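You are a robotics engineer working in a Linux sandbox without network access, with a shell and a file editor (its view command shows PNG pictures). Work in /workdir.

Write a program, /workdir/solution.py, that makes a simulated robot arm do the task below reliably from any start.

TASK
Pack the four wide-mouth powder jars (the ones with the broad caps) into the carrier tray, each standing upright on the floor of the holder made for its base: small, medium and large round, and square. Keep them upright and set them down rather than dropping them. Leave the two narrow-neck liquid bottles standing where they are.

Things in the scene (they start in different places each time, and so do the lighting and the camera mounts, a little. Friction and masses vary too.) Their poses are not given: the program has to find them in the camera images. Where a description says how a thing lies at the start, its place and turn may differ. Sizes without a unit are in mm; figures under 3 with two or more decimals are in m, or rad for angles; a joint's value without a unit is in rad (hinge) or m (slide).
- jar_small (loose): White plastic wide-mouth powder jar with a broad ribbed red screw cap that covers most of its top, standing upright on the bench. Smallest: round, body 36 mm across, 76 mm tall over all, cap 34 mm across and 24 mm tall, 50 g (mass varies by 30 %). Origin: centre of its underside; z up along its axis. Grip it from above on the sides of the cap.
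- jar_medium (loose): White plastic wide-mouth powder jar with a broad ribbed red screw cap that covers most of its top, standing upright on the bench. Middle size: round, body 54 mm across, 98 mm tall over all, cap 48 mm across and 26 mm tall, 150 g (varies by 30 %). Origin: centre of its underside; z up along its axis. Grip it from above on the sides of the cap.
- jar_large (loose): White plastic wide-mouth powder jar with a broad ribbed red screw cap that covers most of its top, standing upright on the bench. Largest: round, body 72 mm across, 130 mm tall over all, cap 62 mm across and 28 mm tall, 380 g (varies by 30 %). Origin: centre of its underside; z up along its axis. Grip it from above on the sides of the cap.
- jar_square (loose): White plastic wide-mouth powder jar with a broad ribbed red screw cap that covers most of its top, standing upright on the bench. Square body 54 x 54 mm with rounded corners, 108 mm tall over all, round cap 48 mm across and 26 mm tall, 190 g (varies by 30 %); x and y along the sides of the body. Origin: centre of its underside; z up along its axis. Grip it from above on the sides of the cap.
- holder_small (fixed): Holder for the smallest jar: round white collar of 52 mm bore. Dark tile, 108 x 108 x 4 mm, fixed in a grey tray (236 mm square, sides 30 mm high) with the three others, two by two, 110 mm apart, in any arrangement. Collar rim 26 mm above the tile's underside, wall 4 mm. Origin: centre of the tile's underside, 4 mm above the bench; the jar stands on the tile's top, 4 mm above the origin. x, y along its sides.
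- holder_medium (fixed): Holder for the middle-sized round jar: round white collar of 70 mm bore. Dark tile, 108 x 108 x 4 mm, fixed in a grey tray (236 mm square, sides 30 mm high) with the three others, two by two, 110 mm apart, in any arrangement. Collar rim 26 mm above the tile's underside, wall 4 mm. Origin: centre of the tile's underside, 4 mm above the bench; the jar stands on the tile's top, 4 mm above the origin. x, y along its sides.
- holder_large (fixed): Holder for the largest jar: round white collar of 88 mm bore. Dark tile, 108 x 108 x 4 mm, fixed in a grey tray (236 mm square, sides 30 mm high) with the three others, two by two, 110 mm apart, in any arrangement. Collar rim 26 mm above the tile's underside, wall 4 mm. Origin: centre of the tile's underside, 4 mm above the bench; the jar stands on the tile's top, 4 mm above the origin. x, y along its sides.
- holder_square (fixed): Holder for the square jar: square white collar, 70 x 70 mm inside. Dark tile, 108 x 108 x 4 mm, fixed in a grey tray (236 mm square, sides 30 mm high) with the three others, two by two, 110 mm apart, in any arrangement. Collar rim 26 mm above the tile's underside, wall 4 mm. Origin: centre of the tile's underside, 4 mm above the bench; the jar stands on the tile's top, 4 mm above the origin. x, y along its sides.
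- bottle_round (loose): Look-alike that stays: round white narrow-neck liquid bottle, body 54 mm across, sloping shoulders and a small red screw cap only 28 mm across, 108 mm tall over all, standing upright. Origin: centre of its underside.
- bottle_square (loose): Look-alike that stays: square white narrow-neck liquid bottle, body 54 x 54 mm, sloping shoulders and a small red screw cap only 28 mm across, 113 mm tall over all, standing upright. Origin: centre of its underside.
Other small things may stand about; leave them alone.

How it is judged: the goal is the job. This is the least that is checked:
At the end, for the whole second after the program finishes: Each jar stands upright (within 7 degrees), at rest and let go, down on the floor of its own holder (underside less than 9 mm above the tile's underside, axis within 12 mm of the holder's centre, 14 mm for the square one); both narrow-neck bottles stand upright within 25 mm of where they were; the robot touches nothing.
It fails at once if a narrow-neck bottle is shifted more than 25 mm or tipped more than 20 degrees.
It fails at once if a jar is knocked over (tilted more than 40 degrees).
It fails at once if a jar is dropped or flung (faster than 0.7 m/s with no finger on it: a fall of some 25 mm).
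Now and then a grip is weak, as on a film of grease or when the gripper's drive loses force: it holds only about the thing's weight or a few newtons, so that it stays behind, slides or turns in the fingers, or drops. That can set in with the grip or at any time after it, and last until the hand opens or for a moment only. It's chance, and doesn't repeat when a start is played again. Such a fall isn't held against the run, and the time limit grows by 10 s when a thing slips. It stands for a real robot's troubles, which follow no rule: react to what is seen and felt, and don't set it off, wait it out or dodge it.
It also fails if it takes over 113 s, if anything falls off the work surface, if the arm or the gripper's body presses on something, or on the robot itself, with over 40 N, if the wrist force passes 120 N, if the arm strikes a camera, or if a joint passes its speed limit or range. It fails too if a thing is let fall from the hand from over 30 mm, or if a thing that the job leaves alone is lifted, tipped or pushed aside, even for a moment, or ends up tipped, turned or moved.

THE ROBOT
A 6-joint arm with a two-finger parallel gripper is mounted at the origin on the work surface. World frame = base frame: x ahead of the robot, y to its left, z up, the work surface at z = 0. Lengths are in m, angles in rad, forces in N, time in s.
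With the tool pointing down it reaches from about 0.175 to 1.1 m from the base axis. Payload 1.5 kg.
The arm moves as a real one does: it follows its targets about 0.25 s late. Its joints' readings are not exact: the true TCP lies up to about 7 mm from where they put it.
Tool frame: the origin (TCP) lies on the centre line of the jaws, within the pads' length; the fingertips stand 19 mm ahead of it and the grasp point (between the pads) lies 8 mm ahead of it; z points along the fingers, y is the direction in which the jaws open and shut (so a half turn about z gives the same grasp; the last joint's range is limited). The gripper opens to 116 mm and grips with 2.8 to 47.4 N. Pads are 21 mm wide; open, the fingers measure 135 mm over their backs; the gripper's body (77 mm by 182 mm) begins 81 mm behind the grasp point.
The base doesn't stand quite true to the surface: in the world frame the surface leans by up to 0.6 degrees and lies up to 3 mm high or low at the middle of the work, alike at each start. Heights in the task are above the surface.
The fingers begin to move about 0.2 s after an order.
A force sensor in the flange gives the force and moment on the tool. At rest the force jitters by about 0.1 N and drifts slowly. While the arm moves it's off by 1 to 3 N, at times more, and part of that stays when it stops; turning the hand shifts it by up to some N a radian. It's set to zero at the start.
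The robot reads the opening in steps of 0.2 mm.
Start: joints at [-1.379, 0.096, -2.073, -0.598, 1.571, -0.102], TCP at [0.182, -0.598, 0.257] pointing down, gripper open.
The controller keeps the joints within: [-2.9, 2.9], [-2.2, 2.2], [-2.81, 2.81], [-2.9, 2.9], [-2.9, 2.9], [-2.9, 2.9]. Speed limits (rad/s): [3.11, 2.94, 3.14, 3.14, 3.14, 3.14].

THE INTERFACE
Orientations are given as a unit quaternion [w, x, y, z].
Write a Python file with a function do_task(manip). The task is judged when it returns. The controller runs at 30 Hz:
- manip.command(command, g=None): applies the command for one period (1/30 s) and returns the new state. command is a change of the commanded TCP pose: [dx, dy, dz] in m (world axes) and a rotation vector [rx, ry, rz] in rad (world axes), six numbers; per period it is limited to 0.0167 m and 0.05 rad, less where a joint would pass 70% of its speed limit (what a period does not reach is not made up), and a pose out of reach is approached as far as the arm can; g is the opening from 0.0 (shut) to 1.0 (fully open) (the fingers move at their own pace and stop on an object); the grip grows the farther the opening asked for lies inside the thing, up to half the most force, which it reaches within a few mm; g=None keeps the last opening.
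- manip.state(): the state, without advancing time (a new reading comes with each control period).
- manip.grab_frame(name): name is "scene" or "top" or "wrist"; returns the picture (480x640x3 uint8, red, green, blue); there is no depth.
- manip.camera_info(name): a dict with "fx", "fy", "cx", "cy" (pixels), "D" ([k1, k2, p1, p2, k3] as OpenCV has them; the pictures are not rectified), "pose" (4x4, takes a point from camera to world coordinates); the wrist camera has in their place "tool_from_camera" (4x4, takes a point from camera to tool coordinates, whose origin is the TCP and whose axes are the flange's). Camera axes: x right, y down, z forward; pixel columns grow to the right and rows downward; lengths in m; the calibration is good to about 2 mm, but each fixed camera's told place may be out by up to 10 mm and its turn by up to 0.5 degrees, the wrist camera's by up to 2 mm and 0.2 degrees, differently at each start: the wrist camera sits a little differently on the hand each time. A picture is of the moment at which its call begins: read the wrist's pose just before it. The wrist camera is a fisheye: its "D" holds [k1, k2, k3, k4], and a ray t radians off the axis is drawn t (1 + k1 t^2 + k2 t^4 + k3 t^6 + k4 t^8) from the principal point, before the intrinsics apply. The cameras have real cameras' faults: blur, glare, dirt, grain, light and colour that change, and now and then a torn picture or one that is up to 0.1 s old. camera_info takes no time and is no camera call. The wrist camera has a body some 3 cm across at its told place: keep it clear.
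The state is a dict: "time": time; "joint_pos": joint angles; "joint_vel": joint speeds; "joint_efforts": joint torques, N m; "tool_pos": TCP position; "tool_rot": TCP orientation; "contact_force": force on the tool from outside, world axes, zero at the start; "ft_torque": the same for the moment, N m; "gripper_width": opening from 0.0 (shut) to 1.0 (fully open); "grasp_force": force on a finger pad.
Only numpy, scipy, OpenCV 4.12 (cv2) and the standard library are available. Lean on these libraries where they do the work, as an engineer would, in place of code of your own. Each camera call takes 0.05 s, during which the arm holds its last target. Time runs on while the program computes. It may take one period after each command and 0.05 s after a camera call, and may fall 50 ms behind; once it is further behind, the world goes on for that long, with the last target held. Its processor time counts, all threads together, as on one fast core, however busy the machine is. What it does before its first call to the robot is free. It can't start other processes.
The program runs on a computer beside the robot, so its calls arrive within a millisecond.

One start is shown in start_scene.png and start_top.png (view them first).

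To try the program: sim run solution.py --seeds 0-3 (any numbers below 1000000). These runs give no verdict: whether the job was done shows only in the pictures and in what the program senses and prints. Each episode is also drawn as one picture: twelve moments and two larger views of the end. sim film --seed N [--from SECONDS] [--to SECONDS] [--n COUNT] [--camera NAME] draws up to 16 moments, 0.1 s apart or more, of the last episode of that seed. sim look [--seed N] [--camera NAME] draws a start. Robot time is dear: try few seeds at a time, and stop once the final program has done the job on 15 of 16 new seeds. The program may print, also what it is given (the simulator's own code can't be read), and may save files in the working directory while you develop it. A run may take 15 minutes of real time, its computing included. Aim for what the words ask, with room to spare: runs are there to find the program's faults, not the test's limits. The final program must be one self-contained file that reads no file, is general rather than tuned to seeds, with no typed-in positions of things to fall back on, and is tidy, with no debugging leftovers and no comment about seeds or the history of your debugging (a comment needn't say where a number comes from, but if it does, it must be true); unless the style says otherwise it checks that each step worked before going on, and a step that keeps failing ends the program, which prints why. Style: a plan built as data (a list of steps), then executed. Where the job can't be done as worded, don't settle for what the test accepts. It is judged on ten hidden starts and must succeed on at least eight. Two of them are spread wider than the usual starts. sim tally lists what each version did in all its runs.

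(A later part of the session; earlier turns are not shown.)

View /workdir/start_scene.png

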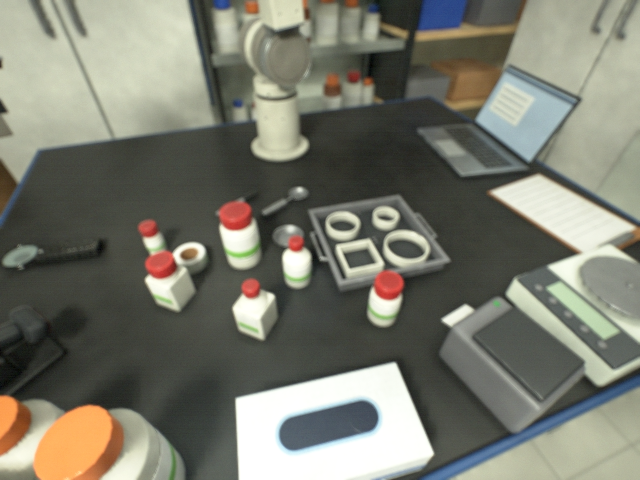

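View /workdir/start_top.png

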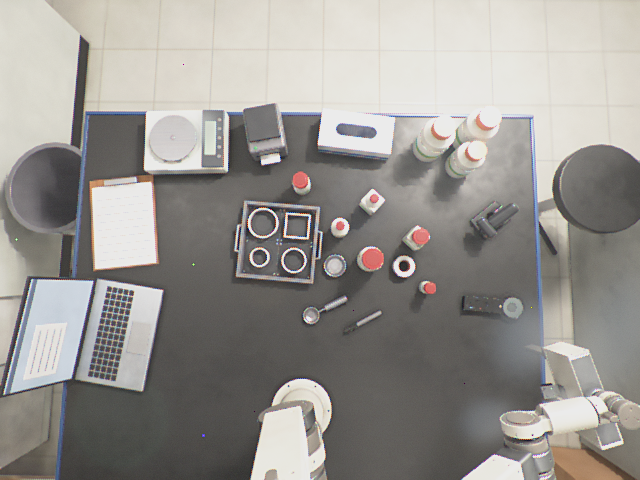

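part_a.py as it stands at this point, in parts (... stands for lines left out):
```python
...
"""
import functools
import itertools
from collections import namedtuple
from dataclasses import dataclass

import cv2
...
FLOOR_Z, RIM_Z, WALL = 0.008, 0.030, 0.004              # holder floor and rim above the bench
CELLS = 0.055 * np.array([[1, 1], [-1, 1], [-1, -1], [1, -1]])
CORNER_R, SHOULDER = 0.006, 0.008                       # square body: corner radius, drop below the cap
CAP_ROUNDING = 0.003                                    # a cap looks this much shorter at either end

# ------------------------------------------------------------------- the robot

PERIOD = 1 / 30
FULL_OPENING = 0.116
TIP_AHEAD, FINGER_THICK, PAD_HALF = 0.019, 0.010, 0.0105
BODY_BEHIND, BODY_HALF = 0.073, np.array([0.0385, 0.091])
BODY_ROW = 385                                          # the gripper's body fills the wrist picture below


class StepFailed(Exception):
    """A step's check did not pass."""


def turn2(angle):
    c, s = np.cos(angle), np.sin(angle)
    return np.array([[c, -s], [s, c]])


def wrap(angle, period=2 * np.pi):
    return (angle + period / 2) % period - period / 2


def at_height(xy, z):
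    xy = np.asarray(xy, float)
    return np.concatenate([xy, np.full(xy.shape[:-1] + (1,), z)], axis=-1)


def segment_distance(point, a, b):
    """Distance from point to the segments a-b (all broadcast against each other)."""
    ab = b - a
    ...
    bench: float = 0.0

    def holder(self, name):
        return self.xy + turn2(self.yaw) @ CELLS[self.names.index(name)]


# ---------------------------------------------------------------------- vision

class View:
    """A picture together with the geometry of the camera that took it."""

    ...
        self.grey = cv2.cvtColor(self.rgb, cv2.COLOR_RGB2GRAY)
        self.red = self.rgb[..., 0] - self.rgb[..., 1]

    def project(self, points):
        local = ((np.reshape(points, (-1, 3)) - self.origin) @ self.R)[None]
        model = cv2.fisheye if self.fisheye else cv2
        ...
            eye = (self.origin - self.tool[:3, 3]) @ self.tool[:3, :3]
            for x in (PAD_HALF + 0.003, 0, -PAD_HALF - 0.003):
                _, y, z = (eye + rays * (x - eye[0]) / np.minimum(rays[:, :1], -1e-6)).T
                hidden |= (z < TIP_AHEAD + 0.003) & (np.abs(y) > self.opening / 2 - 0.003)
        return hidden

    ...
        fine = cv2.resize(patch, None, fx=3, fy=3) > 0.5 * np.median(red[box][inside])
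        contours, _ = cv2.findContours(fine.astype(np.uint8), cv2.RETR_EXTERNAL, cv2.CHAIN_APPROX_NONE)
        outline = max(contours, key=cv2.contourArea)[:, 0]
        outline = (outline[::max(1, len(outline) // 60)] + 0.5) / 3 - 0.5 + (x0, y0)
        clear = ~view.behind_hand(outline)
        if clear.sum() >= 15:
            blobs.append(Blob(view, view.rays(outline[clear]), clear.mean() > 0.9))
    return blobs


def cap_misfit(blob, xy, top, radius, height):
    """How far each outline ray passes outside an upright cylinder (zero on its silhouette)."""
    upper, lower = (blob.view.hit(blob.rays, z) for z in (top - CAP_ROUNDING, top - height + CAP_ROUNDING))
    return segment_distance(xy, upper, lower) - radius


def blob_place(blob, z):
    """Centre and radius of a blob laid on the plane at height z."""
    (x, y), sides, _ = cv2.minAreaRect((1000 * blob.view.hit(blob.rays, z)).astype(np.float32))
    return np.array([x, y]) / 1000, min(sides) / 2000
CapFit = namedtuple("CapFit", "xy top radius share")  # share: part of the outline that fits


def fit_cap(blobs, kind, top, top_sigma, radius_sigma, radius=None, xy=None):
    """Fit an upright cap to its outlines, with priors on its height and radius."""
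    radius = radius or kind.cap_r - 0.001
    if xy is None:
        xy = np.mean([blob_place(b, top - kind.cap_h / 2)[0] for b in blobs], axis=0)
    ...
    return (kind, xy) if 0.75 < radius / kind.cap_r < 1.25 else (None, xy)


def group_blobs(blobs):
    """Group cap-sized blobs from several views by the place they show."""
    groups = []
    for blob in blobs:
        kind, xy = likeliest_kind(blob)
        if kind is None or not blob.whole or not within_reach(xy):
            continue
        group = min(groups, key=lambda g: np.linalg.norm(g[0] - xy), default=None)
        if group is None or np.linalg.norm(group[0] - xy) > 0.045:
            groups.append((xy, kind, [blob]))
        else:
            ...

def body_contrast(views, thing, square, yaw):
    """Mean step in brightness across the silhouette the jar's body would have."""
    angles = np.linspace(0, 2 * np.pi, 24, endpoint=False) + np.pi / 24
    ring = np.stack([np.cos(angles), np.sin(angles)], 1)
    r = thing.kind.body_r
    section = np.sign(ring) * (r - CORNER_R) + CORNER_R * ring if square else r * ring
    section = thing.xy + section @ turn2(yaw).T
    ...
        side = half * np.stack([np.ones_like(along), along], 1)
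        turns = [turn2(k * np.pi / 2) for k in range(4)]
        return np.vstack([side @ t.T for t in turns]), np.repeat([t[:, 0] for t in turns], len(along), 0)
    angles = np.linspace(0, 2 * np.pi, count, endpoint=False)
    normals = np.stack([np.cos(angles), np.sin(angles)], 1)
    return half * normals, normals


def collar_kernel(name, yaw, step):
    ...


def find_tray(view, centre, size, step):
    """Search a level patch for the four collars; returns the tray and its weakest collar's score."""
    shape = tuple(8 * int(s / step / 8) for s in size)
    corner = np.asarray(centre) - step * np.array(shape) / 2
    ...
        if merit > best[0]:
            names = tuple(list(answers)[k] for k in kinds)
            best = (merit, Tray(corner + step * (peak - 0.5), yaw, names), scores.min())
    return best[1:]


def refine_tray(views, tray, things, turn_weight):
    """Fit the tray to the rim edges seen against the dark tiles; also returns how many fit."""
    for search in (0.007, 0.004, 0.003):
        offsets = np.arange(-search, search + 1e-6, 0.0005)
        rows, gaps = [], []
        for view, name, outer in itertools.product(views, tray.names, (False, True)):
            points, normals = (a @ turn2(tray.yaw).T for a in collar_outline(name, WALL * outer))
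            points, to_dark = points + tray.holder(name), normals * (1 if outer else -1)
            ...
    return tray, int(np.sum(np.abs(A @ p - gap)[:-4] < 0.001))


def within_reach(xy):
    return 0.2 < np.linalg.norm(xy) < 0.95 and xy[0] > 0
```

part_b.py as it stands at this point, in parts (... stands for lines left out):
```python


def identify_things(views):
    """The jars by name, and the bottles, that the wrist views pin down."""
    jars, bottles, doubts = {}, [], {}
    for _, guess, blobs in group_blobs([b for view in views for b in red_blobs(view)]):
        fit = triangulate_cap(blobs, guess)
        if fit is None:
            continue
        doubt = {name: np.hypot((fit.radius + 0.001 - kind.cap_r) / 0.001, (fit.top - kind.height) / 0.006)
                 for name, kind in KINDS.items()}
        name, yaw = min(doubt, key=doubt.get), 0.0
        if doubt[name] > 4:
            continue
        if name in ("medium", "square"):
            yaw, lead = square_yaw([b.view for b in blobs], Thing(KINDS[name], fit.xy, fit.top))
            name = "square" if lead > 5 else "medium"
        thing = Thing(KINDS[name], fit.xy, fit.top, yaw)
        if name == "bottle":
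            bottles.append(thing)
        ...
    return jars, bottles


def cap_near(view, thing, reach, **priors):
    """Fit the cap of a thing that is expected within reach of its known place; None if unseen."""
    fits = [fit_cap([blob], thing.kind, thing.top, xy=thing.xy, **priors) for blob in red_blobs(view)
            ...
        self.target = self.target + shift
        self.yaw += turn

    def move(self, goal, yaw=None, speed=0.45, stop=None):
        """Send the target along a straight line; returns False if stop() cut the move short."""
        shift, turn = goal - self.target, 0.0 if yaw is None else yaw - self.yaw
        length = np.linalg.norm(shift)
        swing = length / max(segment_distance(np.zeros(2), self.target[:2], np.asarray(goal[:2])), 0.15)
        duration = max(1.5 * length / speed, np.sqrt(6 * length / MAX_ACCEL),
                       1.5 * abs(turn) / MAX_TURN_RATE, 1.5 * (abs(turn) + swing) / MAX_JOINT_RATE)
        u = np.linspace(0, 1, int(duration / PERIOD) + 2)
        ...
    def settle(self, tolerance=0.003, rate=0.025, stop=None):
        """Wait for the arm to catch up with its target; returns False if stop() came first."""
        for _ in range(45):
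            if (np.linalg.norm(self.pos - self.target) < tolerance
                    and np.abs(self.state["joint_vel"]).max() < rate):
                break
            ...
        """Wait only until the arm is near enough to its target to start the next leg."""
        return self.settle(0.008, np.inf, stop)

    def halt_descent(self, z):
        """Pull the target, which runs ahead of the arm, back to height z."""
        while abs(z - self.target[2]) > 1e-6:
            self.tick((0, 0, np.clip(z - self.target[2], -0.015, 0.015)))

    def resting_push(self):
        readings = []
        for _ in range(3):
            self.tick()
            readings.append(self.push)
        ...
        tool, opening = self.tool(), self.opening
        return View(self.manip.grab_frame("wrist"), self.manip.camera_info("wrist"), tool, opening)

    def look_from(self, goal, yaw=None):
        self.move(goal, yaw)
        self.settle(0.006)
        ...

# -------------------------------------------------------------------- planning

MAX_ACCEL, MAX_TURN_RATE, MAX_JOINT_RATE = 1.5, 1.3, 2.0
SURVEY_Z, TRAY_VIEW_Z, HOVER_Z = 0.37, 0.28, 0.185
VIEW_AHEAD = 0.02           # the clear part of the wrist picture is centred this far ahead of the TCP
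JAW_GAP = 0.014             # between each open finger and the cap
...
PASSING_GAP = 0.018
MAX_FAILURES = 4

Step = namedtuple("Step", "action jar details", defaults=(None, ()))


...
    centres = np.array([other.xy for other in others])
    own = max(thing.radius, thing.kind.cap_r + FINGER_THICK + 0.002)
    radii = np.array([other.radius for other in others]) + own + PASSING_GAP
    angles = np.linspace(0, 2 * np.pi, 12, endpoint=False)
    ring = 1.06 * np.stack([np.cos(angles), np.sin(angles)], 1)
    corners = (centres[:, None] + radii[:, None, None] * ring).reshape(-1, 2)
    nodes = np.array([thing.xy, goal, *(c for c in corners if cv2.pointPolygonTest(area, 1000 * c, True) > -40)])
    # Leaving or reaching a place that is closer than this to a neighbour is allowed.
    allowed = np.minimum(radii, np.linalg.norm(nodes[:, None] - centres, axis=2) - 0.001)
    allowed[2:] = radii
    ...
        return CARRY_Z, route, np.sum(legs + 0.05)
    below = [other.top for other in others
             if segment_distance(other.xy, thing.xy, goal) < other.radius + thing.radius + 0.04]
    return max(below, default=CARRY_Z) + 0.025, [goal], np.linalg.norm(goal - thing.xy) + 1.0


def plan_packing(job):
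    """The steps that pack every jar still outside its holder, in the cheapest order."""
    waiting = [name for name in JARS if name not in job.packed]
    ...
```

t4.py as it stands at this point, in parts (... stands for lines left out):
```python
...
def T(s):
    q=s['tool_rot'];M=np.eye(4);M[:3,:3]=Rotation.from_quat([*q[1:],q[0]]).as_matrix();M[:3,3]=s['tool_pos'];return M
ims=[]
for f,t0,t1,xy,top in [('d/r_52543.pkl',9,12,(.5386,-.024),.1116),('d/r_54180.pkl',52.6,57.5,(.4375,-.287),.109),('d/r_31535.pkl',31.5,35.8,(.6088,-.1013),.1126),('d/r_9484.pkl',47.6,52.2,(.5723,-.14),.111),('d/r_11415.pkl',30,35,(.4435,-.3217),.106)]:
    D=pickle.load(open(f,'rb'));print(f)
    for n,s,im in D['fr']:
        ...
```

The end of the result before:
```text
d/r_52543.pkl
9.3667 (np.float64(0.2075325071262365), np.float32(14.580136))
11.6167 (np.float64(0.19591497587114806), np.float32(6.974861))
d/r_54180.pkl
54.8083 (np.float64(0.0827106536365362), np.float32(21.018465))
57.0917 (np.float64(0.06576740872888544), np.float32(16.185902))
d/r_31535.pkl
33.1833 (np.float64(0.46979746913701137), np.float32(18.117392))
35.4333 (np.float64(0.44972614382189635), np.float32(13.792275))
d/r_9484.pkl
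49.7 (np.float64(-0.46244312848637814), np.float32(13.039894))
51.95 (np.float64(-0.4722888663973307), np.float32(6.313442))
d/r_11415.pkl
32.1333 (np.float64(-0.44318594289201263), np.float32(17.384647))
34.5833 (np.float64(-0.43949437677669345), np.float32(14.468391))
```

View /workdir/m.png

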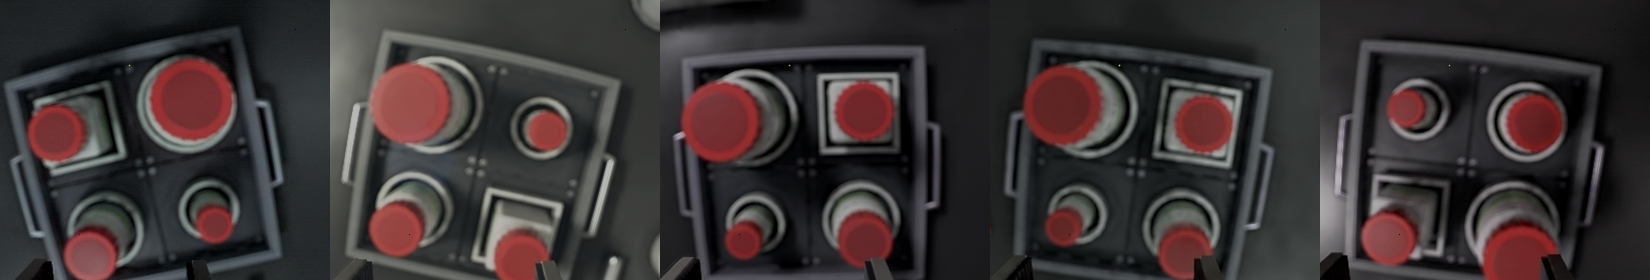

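```bash
cd /workdir; python3 - <<'E'
a=open('part_a.py').read(); b=open('part_b.py').read()
s=a+b
def rep(x,y):
    global s
    assert s.count(x)==1,(s.count(x),x)
    s=s.replace(x,y)
def between(x,y,new):
    global s
    i=s.index(x); j=s.index(y,i) if y else len(s)
    s=s[:i]+new+s[j:]
rep("from collections import namedtuple\nfrom dataclasses import dataclass","from collections import Counter, namedtuple\nfrom dataclasses import dataclass, replace")
rep("CAP_ROUNDING = 0.003                                    # a cap looks this much shorter at either end\n",
"CAP_ROUNDING = 0.003                                    # a cap looks this much shorter at either end\nCAP_SHRINK = 0.001                                      # and its radius this much smaller\n")
rep("BODY_ROW = 385                                          # the gripper's body fills the wrist picture below\n",
'''BODY_ROW = 385                                          # the gripper's body fills the wrist picture below
FIRM_GRIP = 15.0                                        # a sound grip gives 23.7 N
MAX_ACCEL, MAX_TURN_RATE, MAX_JOINT_RATE = 1.5, 1.3, 2.0

# ------------------------------------------------------------------ the method

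SURVEY_Z, CLOSE_VIEW_Z, HOVER_Z = 0.37, 0.28, 0.185     # heights of the TCP
VIEW_AHEAD = 0.02           # the clear part of the wrist picture is centred this far ahead of the TCP
JAW_GAP = 0.014             # between each open finger and the cap
CAP_MARGIN = 0.005          # the fingertips stay this far above the cap's lower edge
CARRY_Z = 0.048             # of the jar's underside: clears the tray and the low things on the bench
CARRY_SPEED, CARRY_ACCEL = 0.20, 0.7
PASSING_GAP = 0.018         # between a carried jar and the jars and bottles it goes round
SEAT_TOLERANCE = 0.011      # half the height of a collar: tells a jar on the floor from one on the rim
MAX_FAILURES = 4            # for one jar, or for the survey
''')
rep('''def segment_distance''','''def unit_circle(count, phase=0.0):
    angles = np.linspace(0, 2 * np.pi, count, endpoint=False) + phase
    return np.stack([np.cos(angles), np.sin(angles)], 1)


def distance(a, b):
    return np.linalg.norm(np.subtract(a, b))


def within_reach(xy):
    return 0.2 < np.linalg.norm(xy) < 0.95 and xy[0] > 0


def segment_distance''')
rep('''def within_reach(xy):
    return 0.2 < np.linalg.norm(xy) < 0.95 and xy[0] > 0


def identify''','def identify')
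rep('''    angles = np.linspace(0, 2 * np.pi, 24, endpoint=False) + np.pi / 24
    ring = np.stack([np.cos(angles), np.sin(angles)], 1)
''','''    ring = unit_circle(24, np.pi / 24)
''')
rep('''    angles = np.linspace(0, 2 * np.pi, count, endpoint=False)
    normals = np.stack([np.cos(angles), np.sin(angles)], 1)
    return half * normals, normals
''','''    return half * unit_circle(count), unit_circle(count)
''')
rep('''    angles = np.linspace(0, 2 * np.pi, 12, endpoint=False)
    ring = 1.06 * np.stack([np.cos(angles), np.sin(angles)], 1)
    corners = (centres[:, None] + radii[:, None, None] * ring).reshape(-1, 2)
    nodes = np.array([thing.xy, goal, *(c for c in corners if cv2.pointPolygonTest(area, 1000 * c, True) > -40)])
''','''    corners = (centres[:, None] + 1.06 * radii[:, None, None] * unit_circle(12)).reshape(-1, 2)
    corners = [c for c in corners if cv2.pointPolygonTest(area, 1000 * c, True) > -10]
    nodes = np.array([thing.xy, goal, *corners])
''')
rep('''        return self.xy + turn2(self.yaw) @ CELLS[self.names.index(name)]
''','''        return self.xy + turn2(self.yaw) @ CELLS[self.names.index(name)]

    def seat(self, name):
        """The jar as it should stand in its holder."""
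        return Thing(JARS[name], self.holder(name), self.bench + FLOOR_Z + JARS[name].height, self.yaw)
''')
rep("                hidden |= (z < TIP_AHEAD + 0.003) & (np.abs(y) > self.opening / 2 - 0.003)",
"""                off_finger = np.abs(np.abs(y) - (self.opening + FINGER_THICK) / 2) - FINGER_THICK / 2
                hidden |= (z < TIP_AHEAD + 0.003) & (off_finger < 0.004)""")
rep('''        outline = (outline[::max(1, len(outline) // 60)] + 0.5) / 3 - 0.5 + (x0, y0)
        clear = ~view.behind_hand(outline)
        if clear.sum() >= 15:
            blobs.append(Blob(view, view.rays(outline[clear]), clear.mean() > 0.9))
''','''        outline = (outline[::max(1, len(outline) // 60)] + 0.5) / 3 - 0.5 + (x0, y0)
        clear = ~view.behind_hand(outline)
        if clear.sum() >= 15:
            blobs.append(Blob(view, view.rays(outline[clear]), clear.mean() > 0.8))
''')
between("def cap_misfit","def blob_place",'''def cap_misfit(blob, xy, top, radius, height):
    """How far each outline ray passes outside an upright cylinder (zero on its silhouette)."""
    upper = blob.view.hit(blob.rays, top - CAP_ROUNDING)
    lower = blob.view.hit(blob.rays, top - height + CAP_ROUNDING)
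    return segment_distance(xy, upper, lower) - radius


''')
rep("def fit_cap(blobs, kind, top, top_sigma, radius_sigma, radius=None, xy=None):","def fit_cap(blobs, kind, top, top_sigma, radius_sigma, xy=None):")
rep("radius = radius or kind.cap_r - 0.001","radius = kind.cap_r - CAP_SHRINK")
rep("key=lambda g: np.linalg.norm(g[0] - xy)","key=lambda g: distance(g[0], xy)")
rep("np.linalg.norm(group[0] - xy) > 0.045","distance(group[0], xy) > 0.045")
rep('''def group_blobs(blobs):
    """Group cap-sized blobs from several views by the place they show."""
    groups = []
    for blob in blobs:
''','''def sight_caps(views):
    """Cap-sized blobs grouped by the place they show, as (place, likeliest kind, blobs)."""
    groups = []
    for blob in itertools.chain.from_iterable(view.blobs for view in views):
''')
rep('''    def project(self''','''    @functools.cached_property
    def blobs(self):
        return red_blobs(self)

    def project(self''')
rep("group_blobs([b for view in views for b in red_blobs(view)]):","sight_caps(views):")
rep('''        doubt = {name: np.hypot((fit.radius + 0.001 - kind.cap_r) / 0.001, (fit.top - kind.height) / 0.006)
''','''        doubt = {name: np.hypot((fit.radius + CAP_SHRINK - kind.cap_r) / 0.001, (fit.top - kind.height) / 0.006)
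''')
rep('''            name = "square" if lead > 5 else "medium"
''','''            log('lead', lead, fit.top)
            name = "square" if lead > 5 else "medium"
''')
between("def cap_near","# ------",'''def cap_near(views, thing, top_sigma=0.001):
    """Fit the cap of a thing that stands about where it is thought to; None if it is not seen there."""
    kind, fit = thing.kind, CapFit(thing.xy, thing.top, thing.kind.cap_r, 0.0)

    def outlines(reach):
        near = [(blob, np.abs(cap_misfit(blob, *fit[:3], kind.cap_h)) < reach)
                for view in views for blob in view.blobs]
        return [blob._replace(rays=blob.rays[keep]) for blob, keep in near if keep.any()]

    if not outlines(0.012):
        return None
    fit = fit_cap(outlines(0.012), kind, thing.top, top_sigma, 0.001, thing.xy)
    sectors = set()
    for blob in outlines(0.0015):
        x, y = (blob.view.hit(blob.rays, fit.top - kind.cap_h / 2) - fit.xy).T
        sectors.update(np.arctan2(y, x) // (np.pi / 8))
    log('sectors', len(sectors), fit)
    return fit if len(sectors) >= 10 and abs(fit.radius + CAP_SHRINK - kind.cap_r) < 0.0025 else None


def cap_drop(view, thing, radius):
    """How far below its recorded place a cap is seen; zero if its outline is not clear."""
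    drops = np.arange(-0.014, 0.024, 0.001)
    support = np.zeros(len(drops))
    for blob, (i, drop) in itertools.product(view.blobs, enumerate(drops)):
        misfit = cap_misfit(blob, thing.xy, thing.top - drop, radius, thing.kind.cap_h)
        support[i] += np.sum(np.exp(-(misfit / 0.001) ** 2))
    log('drop', drops[support.argmax()], support.max())
    return drops[support.argmax()] if support.max() > 20 else 0.0


''')
rep("def move(self, goal, yaw=None, speed=0.45, stop=None):","def move(self, goal, yaw=None, speed=0.45, accel=MAX_ACCEL, stop=None):")
rep("np.sqrt(6 * length / MAX_ACCEL)","np.sqrt(6 * length / accel)")
rep("np.linalg.norm(self.pos - self.target) < tolerance","distance(self.pos, self.target) < tolerance")
rep("def halt_descent(self, z):","def halt_at(self, z):")
rep('''    def resting_push(self):
''','''    def resting_push(self):
        """The upward force on the resting tool, against which a touch is felt."""
''')
between("    def look_from","# ------",'''    def look_at(self, xy, z):
        """Go to where the wrist camera has xy in the clear part of its picture, and look."""
        spot = np.subtract(xy, (VIEW_AHEAD, 0))
        spot *= np.clip(np.linalg.norm(spot), 0.25, 0.75) / np.linalg.norm(spot)
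        self.move(at_height(spot, z), 0.0)
        self.settle(0.006)
        return self.look()


''')
between("MAX_ACCEL, MAX_TURN_RATE, MAX_JOINT_RATE = 1.5, 1.3, 2.0\nSURVEY_Z","Step = namedtuple","")
rep("np.linalg.norm(goal - thing.xy) + 1.0","distance(goal, thing.xy) + 1.0")
rep("max(below, default=CARRY_Z) + 0.025","max(below, default=RIM_Z) + 0.025")
between("def plan_packing",None,'''def plan_survey(job):
    """The steps that find the jars, the bottles and the tray, as far as they are still unknown."""
    steps = [] if job.all_found() else [Step("scan_overhead"), Step("survey_things"), Step("survey_gaps")]
    return steps + [Step("survey_tray")]


def plan_packing(job):
    """The steps that pack every jar still outside its holder, in the cheapest order."""
    waiting = [name for name in JARS if name not in job.packed]

    def others(name, done):
        return job.bottles + [job.tray.seat(n) if n in done else jar for n, jar in job.jars.items() if n != name]

    @functools.cache
    def route(name, done):
        return carry_route(job.jars[name], job.tray.holder(name), others(name, done), job.area)

    order = min(itertools.permutations(waiting),
                key=lambda names: sum(route(n, frozenset(names[:i]))[2] for i, n in enumerate(names)))
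    steps, yaw = [], job.arm.yaw
    any_yaw = np.radians(np.arange(-180, 180, 10))
    for i, name in enumerate(order):
        jar, done = job.jars[name], frozenset(order[:i])
        pick_yaw = best_yaw(jar, others(name, done), yaw, any_yaw)
        squared = pick_yaw + wrap(job.tray.yaw - jar.yaw, np.pi / 2) + np.pi / 2 * np.arange(-2, 3)
        yaw = best_yaw(job.tray.seat(name), others(name, done), pick_yaw, squared if jar.kind.square else any_yaw)
        height, corners, _ = route(name, done)
        steps += [Step("aim", name, (pick_yaw,)), Step("grip", name), Step("lift", name, (height,)),
                  Step("carry", name, (corners, yaw)), Step("line_up", name), Step("set_down", name),
                  Step("let_go", name), Step("check_centred", name)]
    return steps + [Step("view_tray")] + [Step("check_seated", name) for name in JARS]


def plan_recovery(job, failed):
    """The steps that empty the hand and bring the record of the scene up to date after a failure."""
    name = failed.jar
    if name is None:
        return [Step("search_tray")] if failed.action in ("survey_tray", "search_tray") else []
    steps = []
    if job.held and not job.grip_lost():
        jar, spot = job.follow_hand(name), job.held.origin
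        if distance(jar.xy, spot.xy) > 0.01 or failed.action == "set_down":
            spot = job.homes[name]
            height, corners, _ = carry_route(jar, spot.xy, job.things(but=name), job.area)
            yaw = best_yaw(spot, job.things(but=name), job.arm.yaw, np.radians(np.arange(-180, 180, 10)))
            steps += [Step("hoist", name, (height,)), Step("carry", name, (corners, yaw))]
        steps += [Step("put_back", name, (spot.base,))]
    return steps + [Step("let_go", name), Step("find_again", name)]


# ----------------------------------------------------------------------- steps

# cap: the middle of the cap's top in tool coordinates; origin: the jar as it stood when gripped
Grip = namedtuple("Grip", "cap radius opening origin")


class Job:
    """What is known about the scene, and one method for each kind of step."""

    def __init__(self, manip):
        self.arm = Arm(manip)
        self.sightings, self.views = [], []
        self.jars, self.bottles, self.homes, self.packed = {}, [], {}, set()
        self.tray = self.area = self.held = None
        self.failures = Counter()

    def things(self, but=None):
        return [jar for name, jar in self.jars.items() if name != but] + self.bottles

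    def all_found(self):
        return len(self.jars) == len(JARS) and len(self.bottles) >= 2

    def look_twice(self, xy, z, attempt=0):
        """Two views of a place from either side, along another line at each attempt."""
        aside = turn2(0.7 * attempt) @ (0, 0.06)
        return [self.arm.look_at(xy + side * aside, z) for side in (-1, 1)]

    # Finding things

    def scan_overhead(self):
        manip = self.arm.manip
        view = View(np.median([manip.grab_frame("top") for _ in range(3)], axis=0), manip.camera_info("top"))
        self.sightings = [xy for xy, _, _ in sight_caps([view])]
        self.tray = find_tray(view, (0.5, 0), (0.9, 1.5), 0.003)[0]
        if not self.sightings:
            raise StepFailed("there are no red caps in the overhead picture")

    def survey_things(self):
        low, high = np.min(self.sightings, axis=0), np.max(self.sightings, axis=0)
        spread = np.maximum((high - low) / 2 - (0.07, 0.10), (0.04, 0.07)) + 0.07 * self.failures[None]
        for corner in ((-1, -1), (1, -1), (1, 1), (-1, 1)):
            self.views.append(self.arm.look_at((low + high) / 2 + spread * corner, SURVEY_Z))
        self.jars, self.bottles = identify_things(self.views)

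    def survey_gaps(self):
        """Look more closely at any cap that was glimpsed but not pinned down."""
        visited = []
        for xy in [xy for xy, _, _ in sight_caps(self.views)] + self.sightings:
            known = visited + [thing.xy for thing in self.things()]
            if not self.all_found() and all(distance(xy, other) > 0.05 for other in known):
                visited.append(xy)
                self.views += self.look_twice(xy, SURVEY_Z, self.failures[None])
                self.jars, self.bottles = identify_things(self.views)
        log([(n,j.xy,round(j.top,4)) for n,j in self.jars.items()],[(j.xy,round(j.top,4)) for j in self.bottles])
        if not self.all_found():
            raise StepFailed(f"found only the jars {list(self.jars)} and {len(self.bottles)} bottles")

    def search_tray(self):
        """Sweep the wrist camera round the arm's reach, for when the overhead camera has not shown the tray."""
        for azimuth in (0.6, 0.2, -0.2, -0.6):
            spot = turn2(azimuth + 0.1 * (self.failures[None] - 1)) @ (0.55, 0)
            self.tray = find_tray(self.arm.look_at(spot, SURVEY_Z), spot, (0.6, 0.7), 0.003)[0]
            if self.tray:
                return
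        raise StepFailed("the tray is nowhere to be seen")

    def survey_tray(self):
        if self.tray is None:
            raise StepFailed("the tray has not been sighted")
        view = self.arm.look_at(self.tray.xy, CLOSE_VIEW_Z)
        tray = find_tray(view, self.tray.xy, (0.36, 0.36), 0.002)[0]
        if tray is None:
            raise StepFailed("the four holders are not clear in the wrist picture")
        tray.bench = np.mean([thing.base for thing in self.things()])
        self.tray, edges = refine_tray(view, tray, self.things(), 0.02)
        log(self.tray, edges)
        if edges < 70:
            raise StepFailed("the holders' rims do not fit the wrist picture")
        for name, jar in self.jars.items():
            jar.top += 0.6 * (tray.bench - jar.base)  # all stand on one bench, which leans a little
            self.homes[name] = replace(jar)
        # Jars are carried only among the things, over the tray, or a little nearer the robot.
        places = np.array([*(t.xy for t in self.things()), *(tray.xy + 1.4 * CELLS @ turn2(tray.yaw).T)])
        self.area = cv2.convexHull(1000 * np.float32([*places, *(0.85 * places)]))

    def locate_below(self, jar):
        """Measure where the jar under the hovering hand stands, stepping aside if glare hides its cap."""
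        arm, spot = self.arm, self.arm.target
        for aside in ((0, 0), (-0.05, 0.03), (-0.05, -0.03)):
            arm.move(spot + at_height(turn2(arm.yaw) @ aside, 0))
            arm.settle(0.005)
            view = arm.look()
            fit = cap_near([view], jar)
            if fit:
                jar.xy = fit.xy
                return view
        raise StepFailed("the cap is not where it should be")

    def find_again(self, name):
        jar, attempt = self.jars[name], self.failures[name] - 1
        self.packed.discard(name)
        views = self.look_twice(jar.xy, CLOSE_VIEW_Z + 0.03 * attempt, attempt)
        fits = [triangulate_cap(blobs, jar.kind) for _, _, blobs in sight_caps(views)]
        log(fits)
        fits = [fit for fit in fits if fit and abs(fit.radius + CAP_SHRINK - jar.kind.cap_r) < 0.002
                and -0.012 < fit.top - jar.kind.height - self.tray.bench < RIM_Z + 0.012
                and all(distance(fit.xy, other.xy) > 0.03 for other in self.things(but=name))]
        if not fits:
            raise StepFailed("it is not seen standing near where it was last; it may have fallen over")
        jar.xy, jar.top = min(fits, key=lambda fit: distance(fit.xy, jar.xy))[:2]
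        if jar.kind.square:
            jar.yaw = square_yaw(views, jar)[0]
        if self.is_seated(name):
            self.packed.add(name)
        elif abs(jar.base - self.tray.bench) < 0.008:
            jar.top += 0.6 * (self.tray.bench - jar.base)

    # Picking up

    def aim(self, name, yaw):
        arm, jar = self.arm, self.jars[name]
        arm.tick(opening=jaw_opening(jar.kind))
        arm.move(at_height(jar.xy, self.hover_z()), yaw)
        view = self.locate_below(jar)
        if jar.kind.square:
            seen, lead = square_yaw([view], jar)
            log('yaw', jar.yaw, seen, lead)
            if lead > 5:
                jar.yaw = seen - wrap(seen - jar.yaw, np.pi / 2) / 2

    def hover_z(self):
        return max(HOVER_Z, max(thing.top for thing in self.things()) + TIP_AHEAD + 0.025)

    def grip(self, name):
        arm, jar = self.arm, self.jars[name]
        if distance(arm.target[:2], jar.xy) > 0.01:
            arm.move(at_height(jar.xy, arm.target[2]))
            arm.settle()
        rest = arm.resting_push()

        def bumped():
            return arm.push > rest + 7

        if not (arm.move(at_height(jar.xy, jar.top + TIP_AHEAD + 0.012), speed=0.25, stop=bumped)
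                and arm.pass_by(bumped)
                and arm.move_z(grip_height(jar), 0.10, bumped) and arm.settle(0.002, 0.05, bumped)):
            arm.halt_at(arm.pos[2] + 0.005)
            raise StepFailed("the fingers met something on the way down")
        arm.set_jaws(2 * jar.kind.cap_r - 0.012)
        if abs(arm.opening - 2 * jar.kind.cap_r) > 0.005 or self.grip_weak():
            raise StepFailed(f"the fingers closed to {1000 * arm.opening:.0f} mm "
                             f"with {arm.state['grasp_force']:.0f} N")
        view = arm.look()
        fit = cap_near([view], jar, 0.0005) or CapFit(jar.xy, jar.top, jar.kind.cap_r - CAP_SHRINK, 0.0)
        jar.xy = fit.xy
        self.held = Grip(np.linalg.solve(view.tool, [*jar.xy, jar.top, 1]), fit.radius, arm.opening, replace(jar))

    def grip_weak(self):
        return self.arm.state["grasp_force"] < FIRM_GRIP

    def grip_lost(self):
        return self.arm.opening < self.held.opening - 0.004

    def follow_hand(self, name):
        """Move the record of the held jar to where the hand has taken it."""
        jar = self.jars[name]
        cap = self.arm.tool() @ self.held.cap
        jar.xy, jar.top = cap[:2], cap[2]
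        return jar

    def require_hold(self, name):
        self.follow_hand(name)
        if self.grip_lost():
            raise StepFailed("the jar has left the fingers")

    def look_in_hand(self, name):
        """Look at the held jar and record any slide; returns the view and the slide."""
        self.require_hold(name)
        view = self.arm.look()
        slide = cap_drop(view, self.jars[name], self.held.radius)
        if abs(slide) > 0.003:
            self.held.cap[2] += slide
            self.follow_hand(name)
        return view, slide

    def level_for(self, name, height):
        """The TCP height that puts the held jar's underside at a height above the bench."""
        return self.arm.pos[2] + self.tray.bench + height - self.follow_hand(name).base

    def lift(self, name, height):
        arm = self.arm
        if not (arm.move_z(self.level_for(name, height), 0.15, self.grip_weak)
                and arm.settle(0.005, 0.05, self.grip_weak)):
            arm.halt_at(arm.pos[2])
            arm.settle()
            self.require_hold(name)
            raise StepFailed("the grip has gone weak")
        if self.look_in_hand(name)[1] > 0.004:
            raise StepFailed("the jar slides in the fingers")

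    # Carrying and setting down

    def hoist(self, name, height):
        """Bring the held jar to a height, however firm the grip."""
        self.arm.move_z(self.level_for(name, height), 0.15, self.grip_lost)
        self.arm.settle(0.005, 0.05, self.grip_lost)
        self.require_hold(name)

    def carry(self, name, corners, yaw):
        arm, jar = self.arm, self.jars[name]
        if jar.kind.square:
            yaw += wrap(self.tray.yaw - (jar.yaw + yaw - arm.yaw), np.pi / 2)
            jar.yaw = self.tray.yaw
        offset = turn2(yaw) @ (self.held.cap[:2] * (1, -1))
        travelled = np.cumsum(np.linalg.norm(np.diff([arm.target[:2], *corners], axis=0), axis=1)) + 1e-6
        for corner, turn in zip(corners, arm.yaw + (yaw - arm.yaw) * travelled / travelled[-1]):
            if arm.move(at_height(corner - offset, arm.target[2]), turn, CARRY_SPEED, CARRY_ACCEL, self.grip_lost):
                arm.settle(0.015, np.inf, self.grip_lost)
            self.require_hold(name)

    def line_up(self, name):
        """Centre the held jar just above its holder, seeing both in one picture."""
        arm, jar = self.arm, self.jars[name]
        arm.pass_by()
        if self.level_for(name, CARRY_Z) < arm.target[2] - 0.02:
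            self.hoist(name, CARRY_Z)
        arm.settle()
        view, _ = self.look_in_hand(name)
        tray, edges = refine_tray(view, self.tray, self.things(), 1.0)
        log('tray', tray.holder(name) - self.tray.holder(name), edges)
        if edges < 25 or distance(tray.holder(name), self.tray.holder(name)) > 0.008:
            tray = self.tray
        arm.move(at_height(arm.pos[:2] + tray.holder(name) - jar.xy, arm.target[2]), speed=0.05)
        arm.settle(0.0015)
        self.require_hold(name)

    def lower_until_touch(self, name, height):
        """Lower the held jar until it rests on what is expected at a height above the bench."""
        arm = self.arm
        landing, rest = self.level_for(name, height), arm.resting_push()
        if arm.move_z(min(landing + 0.008, arm.target[2]), 0.06, lambda: arm.push > rest + 5 or self.grip_lost()):
            while arm.push < rest + 3 and arm.target[2] > landing - 0.016 and not self.grip_lost():
                arm.tick((0, 0, -0.015 * PERIOD))
        log('touch', arm.pos[2] - landing, arm.push - rest)
        arm.halt_at(arm.pos[2])

    def set_down(self, name):
        self.lower_until_touch(name, FLOOR_Z)
        self.look_in_hand(name)
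        above = self.jars[name].top - self.tray.seat(name).top
        if above > SEAT_TOLERANCE:
            raise StepFailed(f"the jar came to rest {1000 * above:.0f} mm above the holder's floor")

    def put_back(self, name, base):
        self.arm.settle()
        self.look_in_hand(name)
        self.lower_until_touch(name, base - self.tray.bench)
        self.require_hold(name)

    def let_go(self, name):
        arm, kind = self.arm, self.jars[name].kind
        self.held = None
        arm.set_jaws(jaw_opening(kind))
        if arm.opening < 2 * kind.cap_r + JAW_GAP:
            raise StepFailed("the fingers did not open")
        arm.move_z(arm.target[2] + 0.025, 0.12)
        arm.move_z(max(self.hover_z(), arm.target[2]))
        arm.pass_by()

    # Checking the result

    def is_seated(self, name):
        jar, seat = self.jars[name], self.tray.seat(name)
        log('seat', name, jar.xy - seat.xy, jar.top - seat.top)
        return distance(jar.xy, seat.xy) < 0.010 and abs(jar.top - seat.top) < SEAT_TOLERANCE

    def check_centred(self, name):
        self.jars[name] = self.tray.seat(name)
        self.locate_below(self.jars[name])
        if not self.is_seated(name):
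            raise StepFailed("the jar is not centred in its holder")
        self.packed.add(name)

    def view_tray(self):
        self.views = self.look_twice(self.tray.xy, CLOSE_VIEW_Z + 0.04, sum(self.failures.values()))

    def check_seated(self, name):
        jar = self.jars[name]
        fit = cap_near(self.views, jar, 0.02)
        if fit:
            jar.xy, jar.top = fit.xy, fit.top
        if not (fit and self.is_seated(name)):
            raise StepFailed("the jar is not seen standing on its holder's floor")


def execute(job, steps):
    """Run steps in turn; returns the first one that fails, or None."""
    for step in steps:
        log('>>', step.action, step.jar, step.details, round(job.arm.state['time'], 2))
        try:
            getattr(job, step.action)(*([step.jar] if step.jar else []), *step.details)
        except StepFailed as why:
            print(f"{job.arm.state['time']:.1f} s: {step.action} ({step.jar or 'scene'}) failed: {why}")
            return step
    return None


def see_through(job, make_plan):
    """Execute a plan, recovering and planning anew after each failure; returns whether it got done."""
    failed = execute(job, make_plan(job))
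    while failed:
        job.failures[failed.jar] += 1
        if job.failures[failed.jar] > MAX_FAILURES:
            print(f"Giving up: {failed.action} ({failed.jar or 'scene'}) keeps failing.")
            return False
        failed = execute(job, plan_recovery(job, failed)) or execute(job, make_plan(job))
    return True


def do_task(manip):
    job = Job(manip)
    if see_through(job, plan_survey) and see_through(job, plan_packing):
        print("All four jars stand in their holders.")
''')
rep('''returns the tray and its weakest collar's score."""''','''returns the tray, or None if one of them is faint."""''')
rep("    return best[1:]\n","    log('find', best)\n    return best[1] if best[2] > 0.2 else None\n")
s=s.replace("0.003)[0]","0.003)").replace("0.002)[0]","0.002)")
rep("def refine_tray(views,","def refine_tray(view,")
rep("for view, name, outer in itertools.product(views, tray.names","for name, outer in itertools.product(tray.names")
open('src.py','w').write(s)
E
cat > build.sh <<'E'
cat src.py rec.py > dev.py; grep -vE '^\s*log\(' src.py > solution.py
E
sh build.sh; python3 -m pyflakes solution.py; for s in $(seq 20 43); do sim look --seed $s --camera top; done | awk '{print $2}' > looks.txt
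cat > t5.py <<'E'
exec(open('src.py').read())
import pickle
def log(*a): print('  ',round(a[1][2],2),end='')
info=pickle.load(open('d/r_52543.pkl','rb'))['info']['top'];T=[]
for f in open('looks.txt').read().split():
    im=cv2.imread(f);v=View(im[...,::-1],info);tr=find_tray(v,(0.5,0),(0.9,1.5),0.003);S=sight_caps([v]);print(f,len(S),tr and tr.xy.round(2),np.min([s[0] for s in S],0).round(2),np.max([s[0] for s in S],0).round(2))
    if tr:
      for n in JARS: cv2.putText(im,n[:2],tuple(np.int32(v.project(at_height(tr.holder(n),.03))+(-7,4))),0,.4,(0,255,255))
    for xy,_,_ in S: cv2.circle(im,tuple(np.int32(v.project(at_height(xy,.1)))),2,(255,0,0),-1)
    T.append(im[100:340,130:510])
cv2.imwrite('m.png',np.vstack([np.hstack(T[i:i+4]) for i in range(0,24,4)]))
E
python3 t5.py
```

View /workdir/m.png

```text
   0.46/workdir/pics/look_9.png 6 [0.49 0.22] [ 0.38 -0.37] [ 0.58 -0.02]
   0.46/workdir/pics/look_10.png 6 [0.5  0.35] [ 0.36 -0.26] [ 0.68 -0.01]
   0.47/workdir/pics/look_11.png 6 [0.5  0.27] [ 0.42 -0.36] [ 0.67 -0.02]
   0.46/workdir/pics/look_12.png 7 [0.57 0.28] [ 0.42 -0.46] [ 0.8  -0.01]
   0.43/workdir/pics/look_13.png 6 [0.5  0.22] [ 0.28 -0.36] [0.64 0.  ]
   0.48/workdir/pics/look_14.png 6 [0.53 0.05] [ 0.41 -0.31] [ 0.72 -0.13]
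   0.47/workdir/pics/look_15.png 6 [0.54 0.22] [ 0.42 -0.28] [0.69 0.01]
   0.48/workdir/pics/look_16.png 7 [0.58 0.12] [ 0.45 -0.3 ] [0.71 0.44]
   0.45/workdir/pics/look_17.png 8 [0.45 0.27] [ 0.41 -0.53] [ 0.84 -0.06]
   0.45/workdir/pics/look_18.png 6 [0.53 0.2 ] [ 0.38 -0.43] [ 0.64 -0.11]
   0.48/workdir/pics/look_19.png 6 [0.44 0.24] [ 0.39 -0.32] [ 0.64 -0.1 ]
   0.45/workdir/pics/look_20.png 6 [0.58 0.16] [ 0.36 -0.23] [ 0.68 -0.01]
   0.36/workdir/pics/look_21.png 6 [0.54 0.27] [ 0.34 -0.3 ] [ 0.69 -0.08]
   0.46/workdir/pics/look_22.png 6 [0.58 0.3 ] [ 0.36 -0.23] [0.74 0.02]
   0.43/workdir/pics/look_23.png 7 [0.59 0.3 ] [ 0.42 -0.5 ] [0.75 0.04]
   0.48/workdir/pics/look_24.png 6 [0.46 0.26] [ 0.39 -0.34] [ 0.64 -0.03]
   0.4/workdir/pics/look_25.png 6 [0.53 0.35] [ 0.41 -0.28] [0.71 0.05]
   0.45/workdir/pics/look_26.png 6 [0.54 0.27] [ 0.46 -0.35] [ 0.63 -0.1 ]
   0.46/workdir/pics/look_27.png 6 [0.67 0.06] [ 0.35 -0.43] [ 0.68 -0.04]
   0.46/workdir/pics/look_28.png 6 [0.53 0.27] [ 0.4 -0.5] [ 0.79 -0.04]
   0.49/workdir/pics/look_29.png 6 [0.58 0.21] [ 0.4  -0.31] [0.68 0.01]
   0.45/workdir/pics/look_30.png 7 [0.52 0.17] [ 0.44 -0.4 ] [0.75 0.47]
   0.45/workdir/pics/look_31.png 6 [0.55 0.25] [ 0.45 -0.34] [ 0.63 -0.01]
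   0.42/workdir/pics/look_32.png 6 [0.5  0.26] [ 0.45 -0.38] [ 0.7 -0. ]
```

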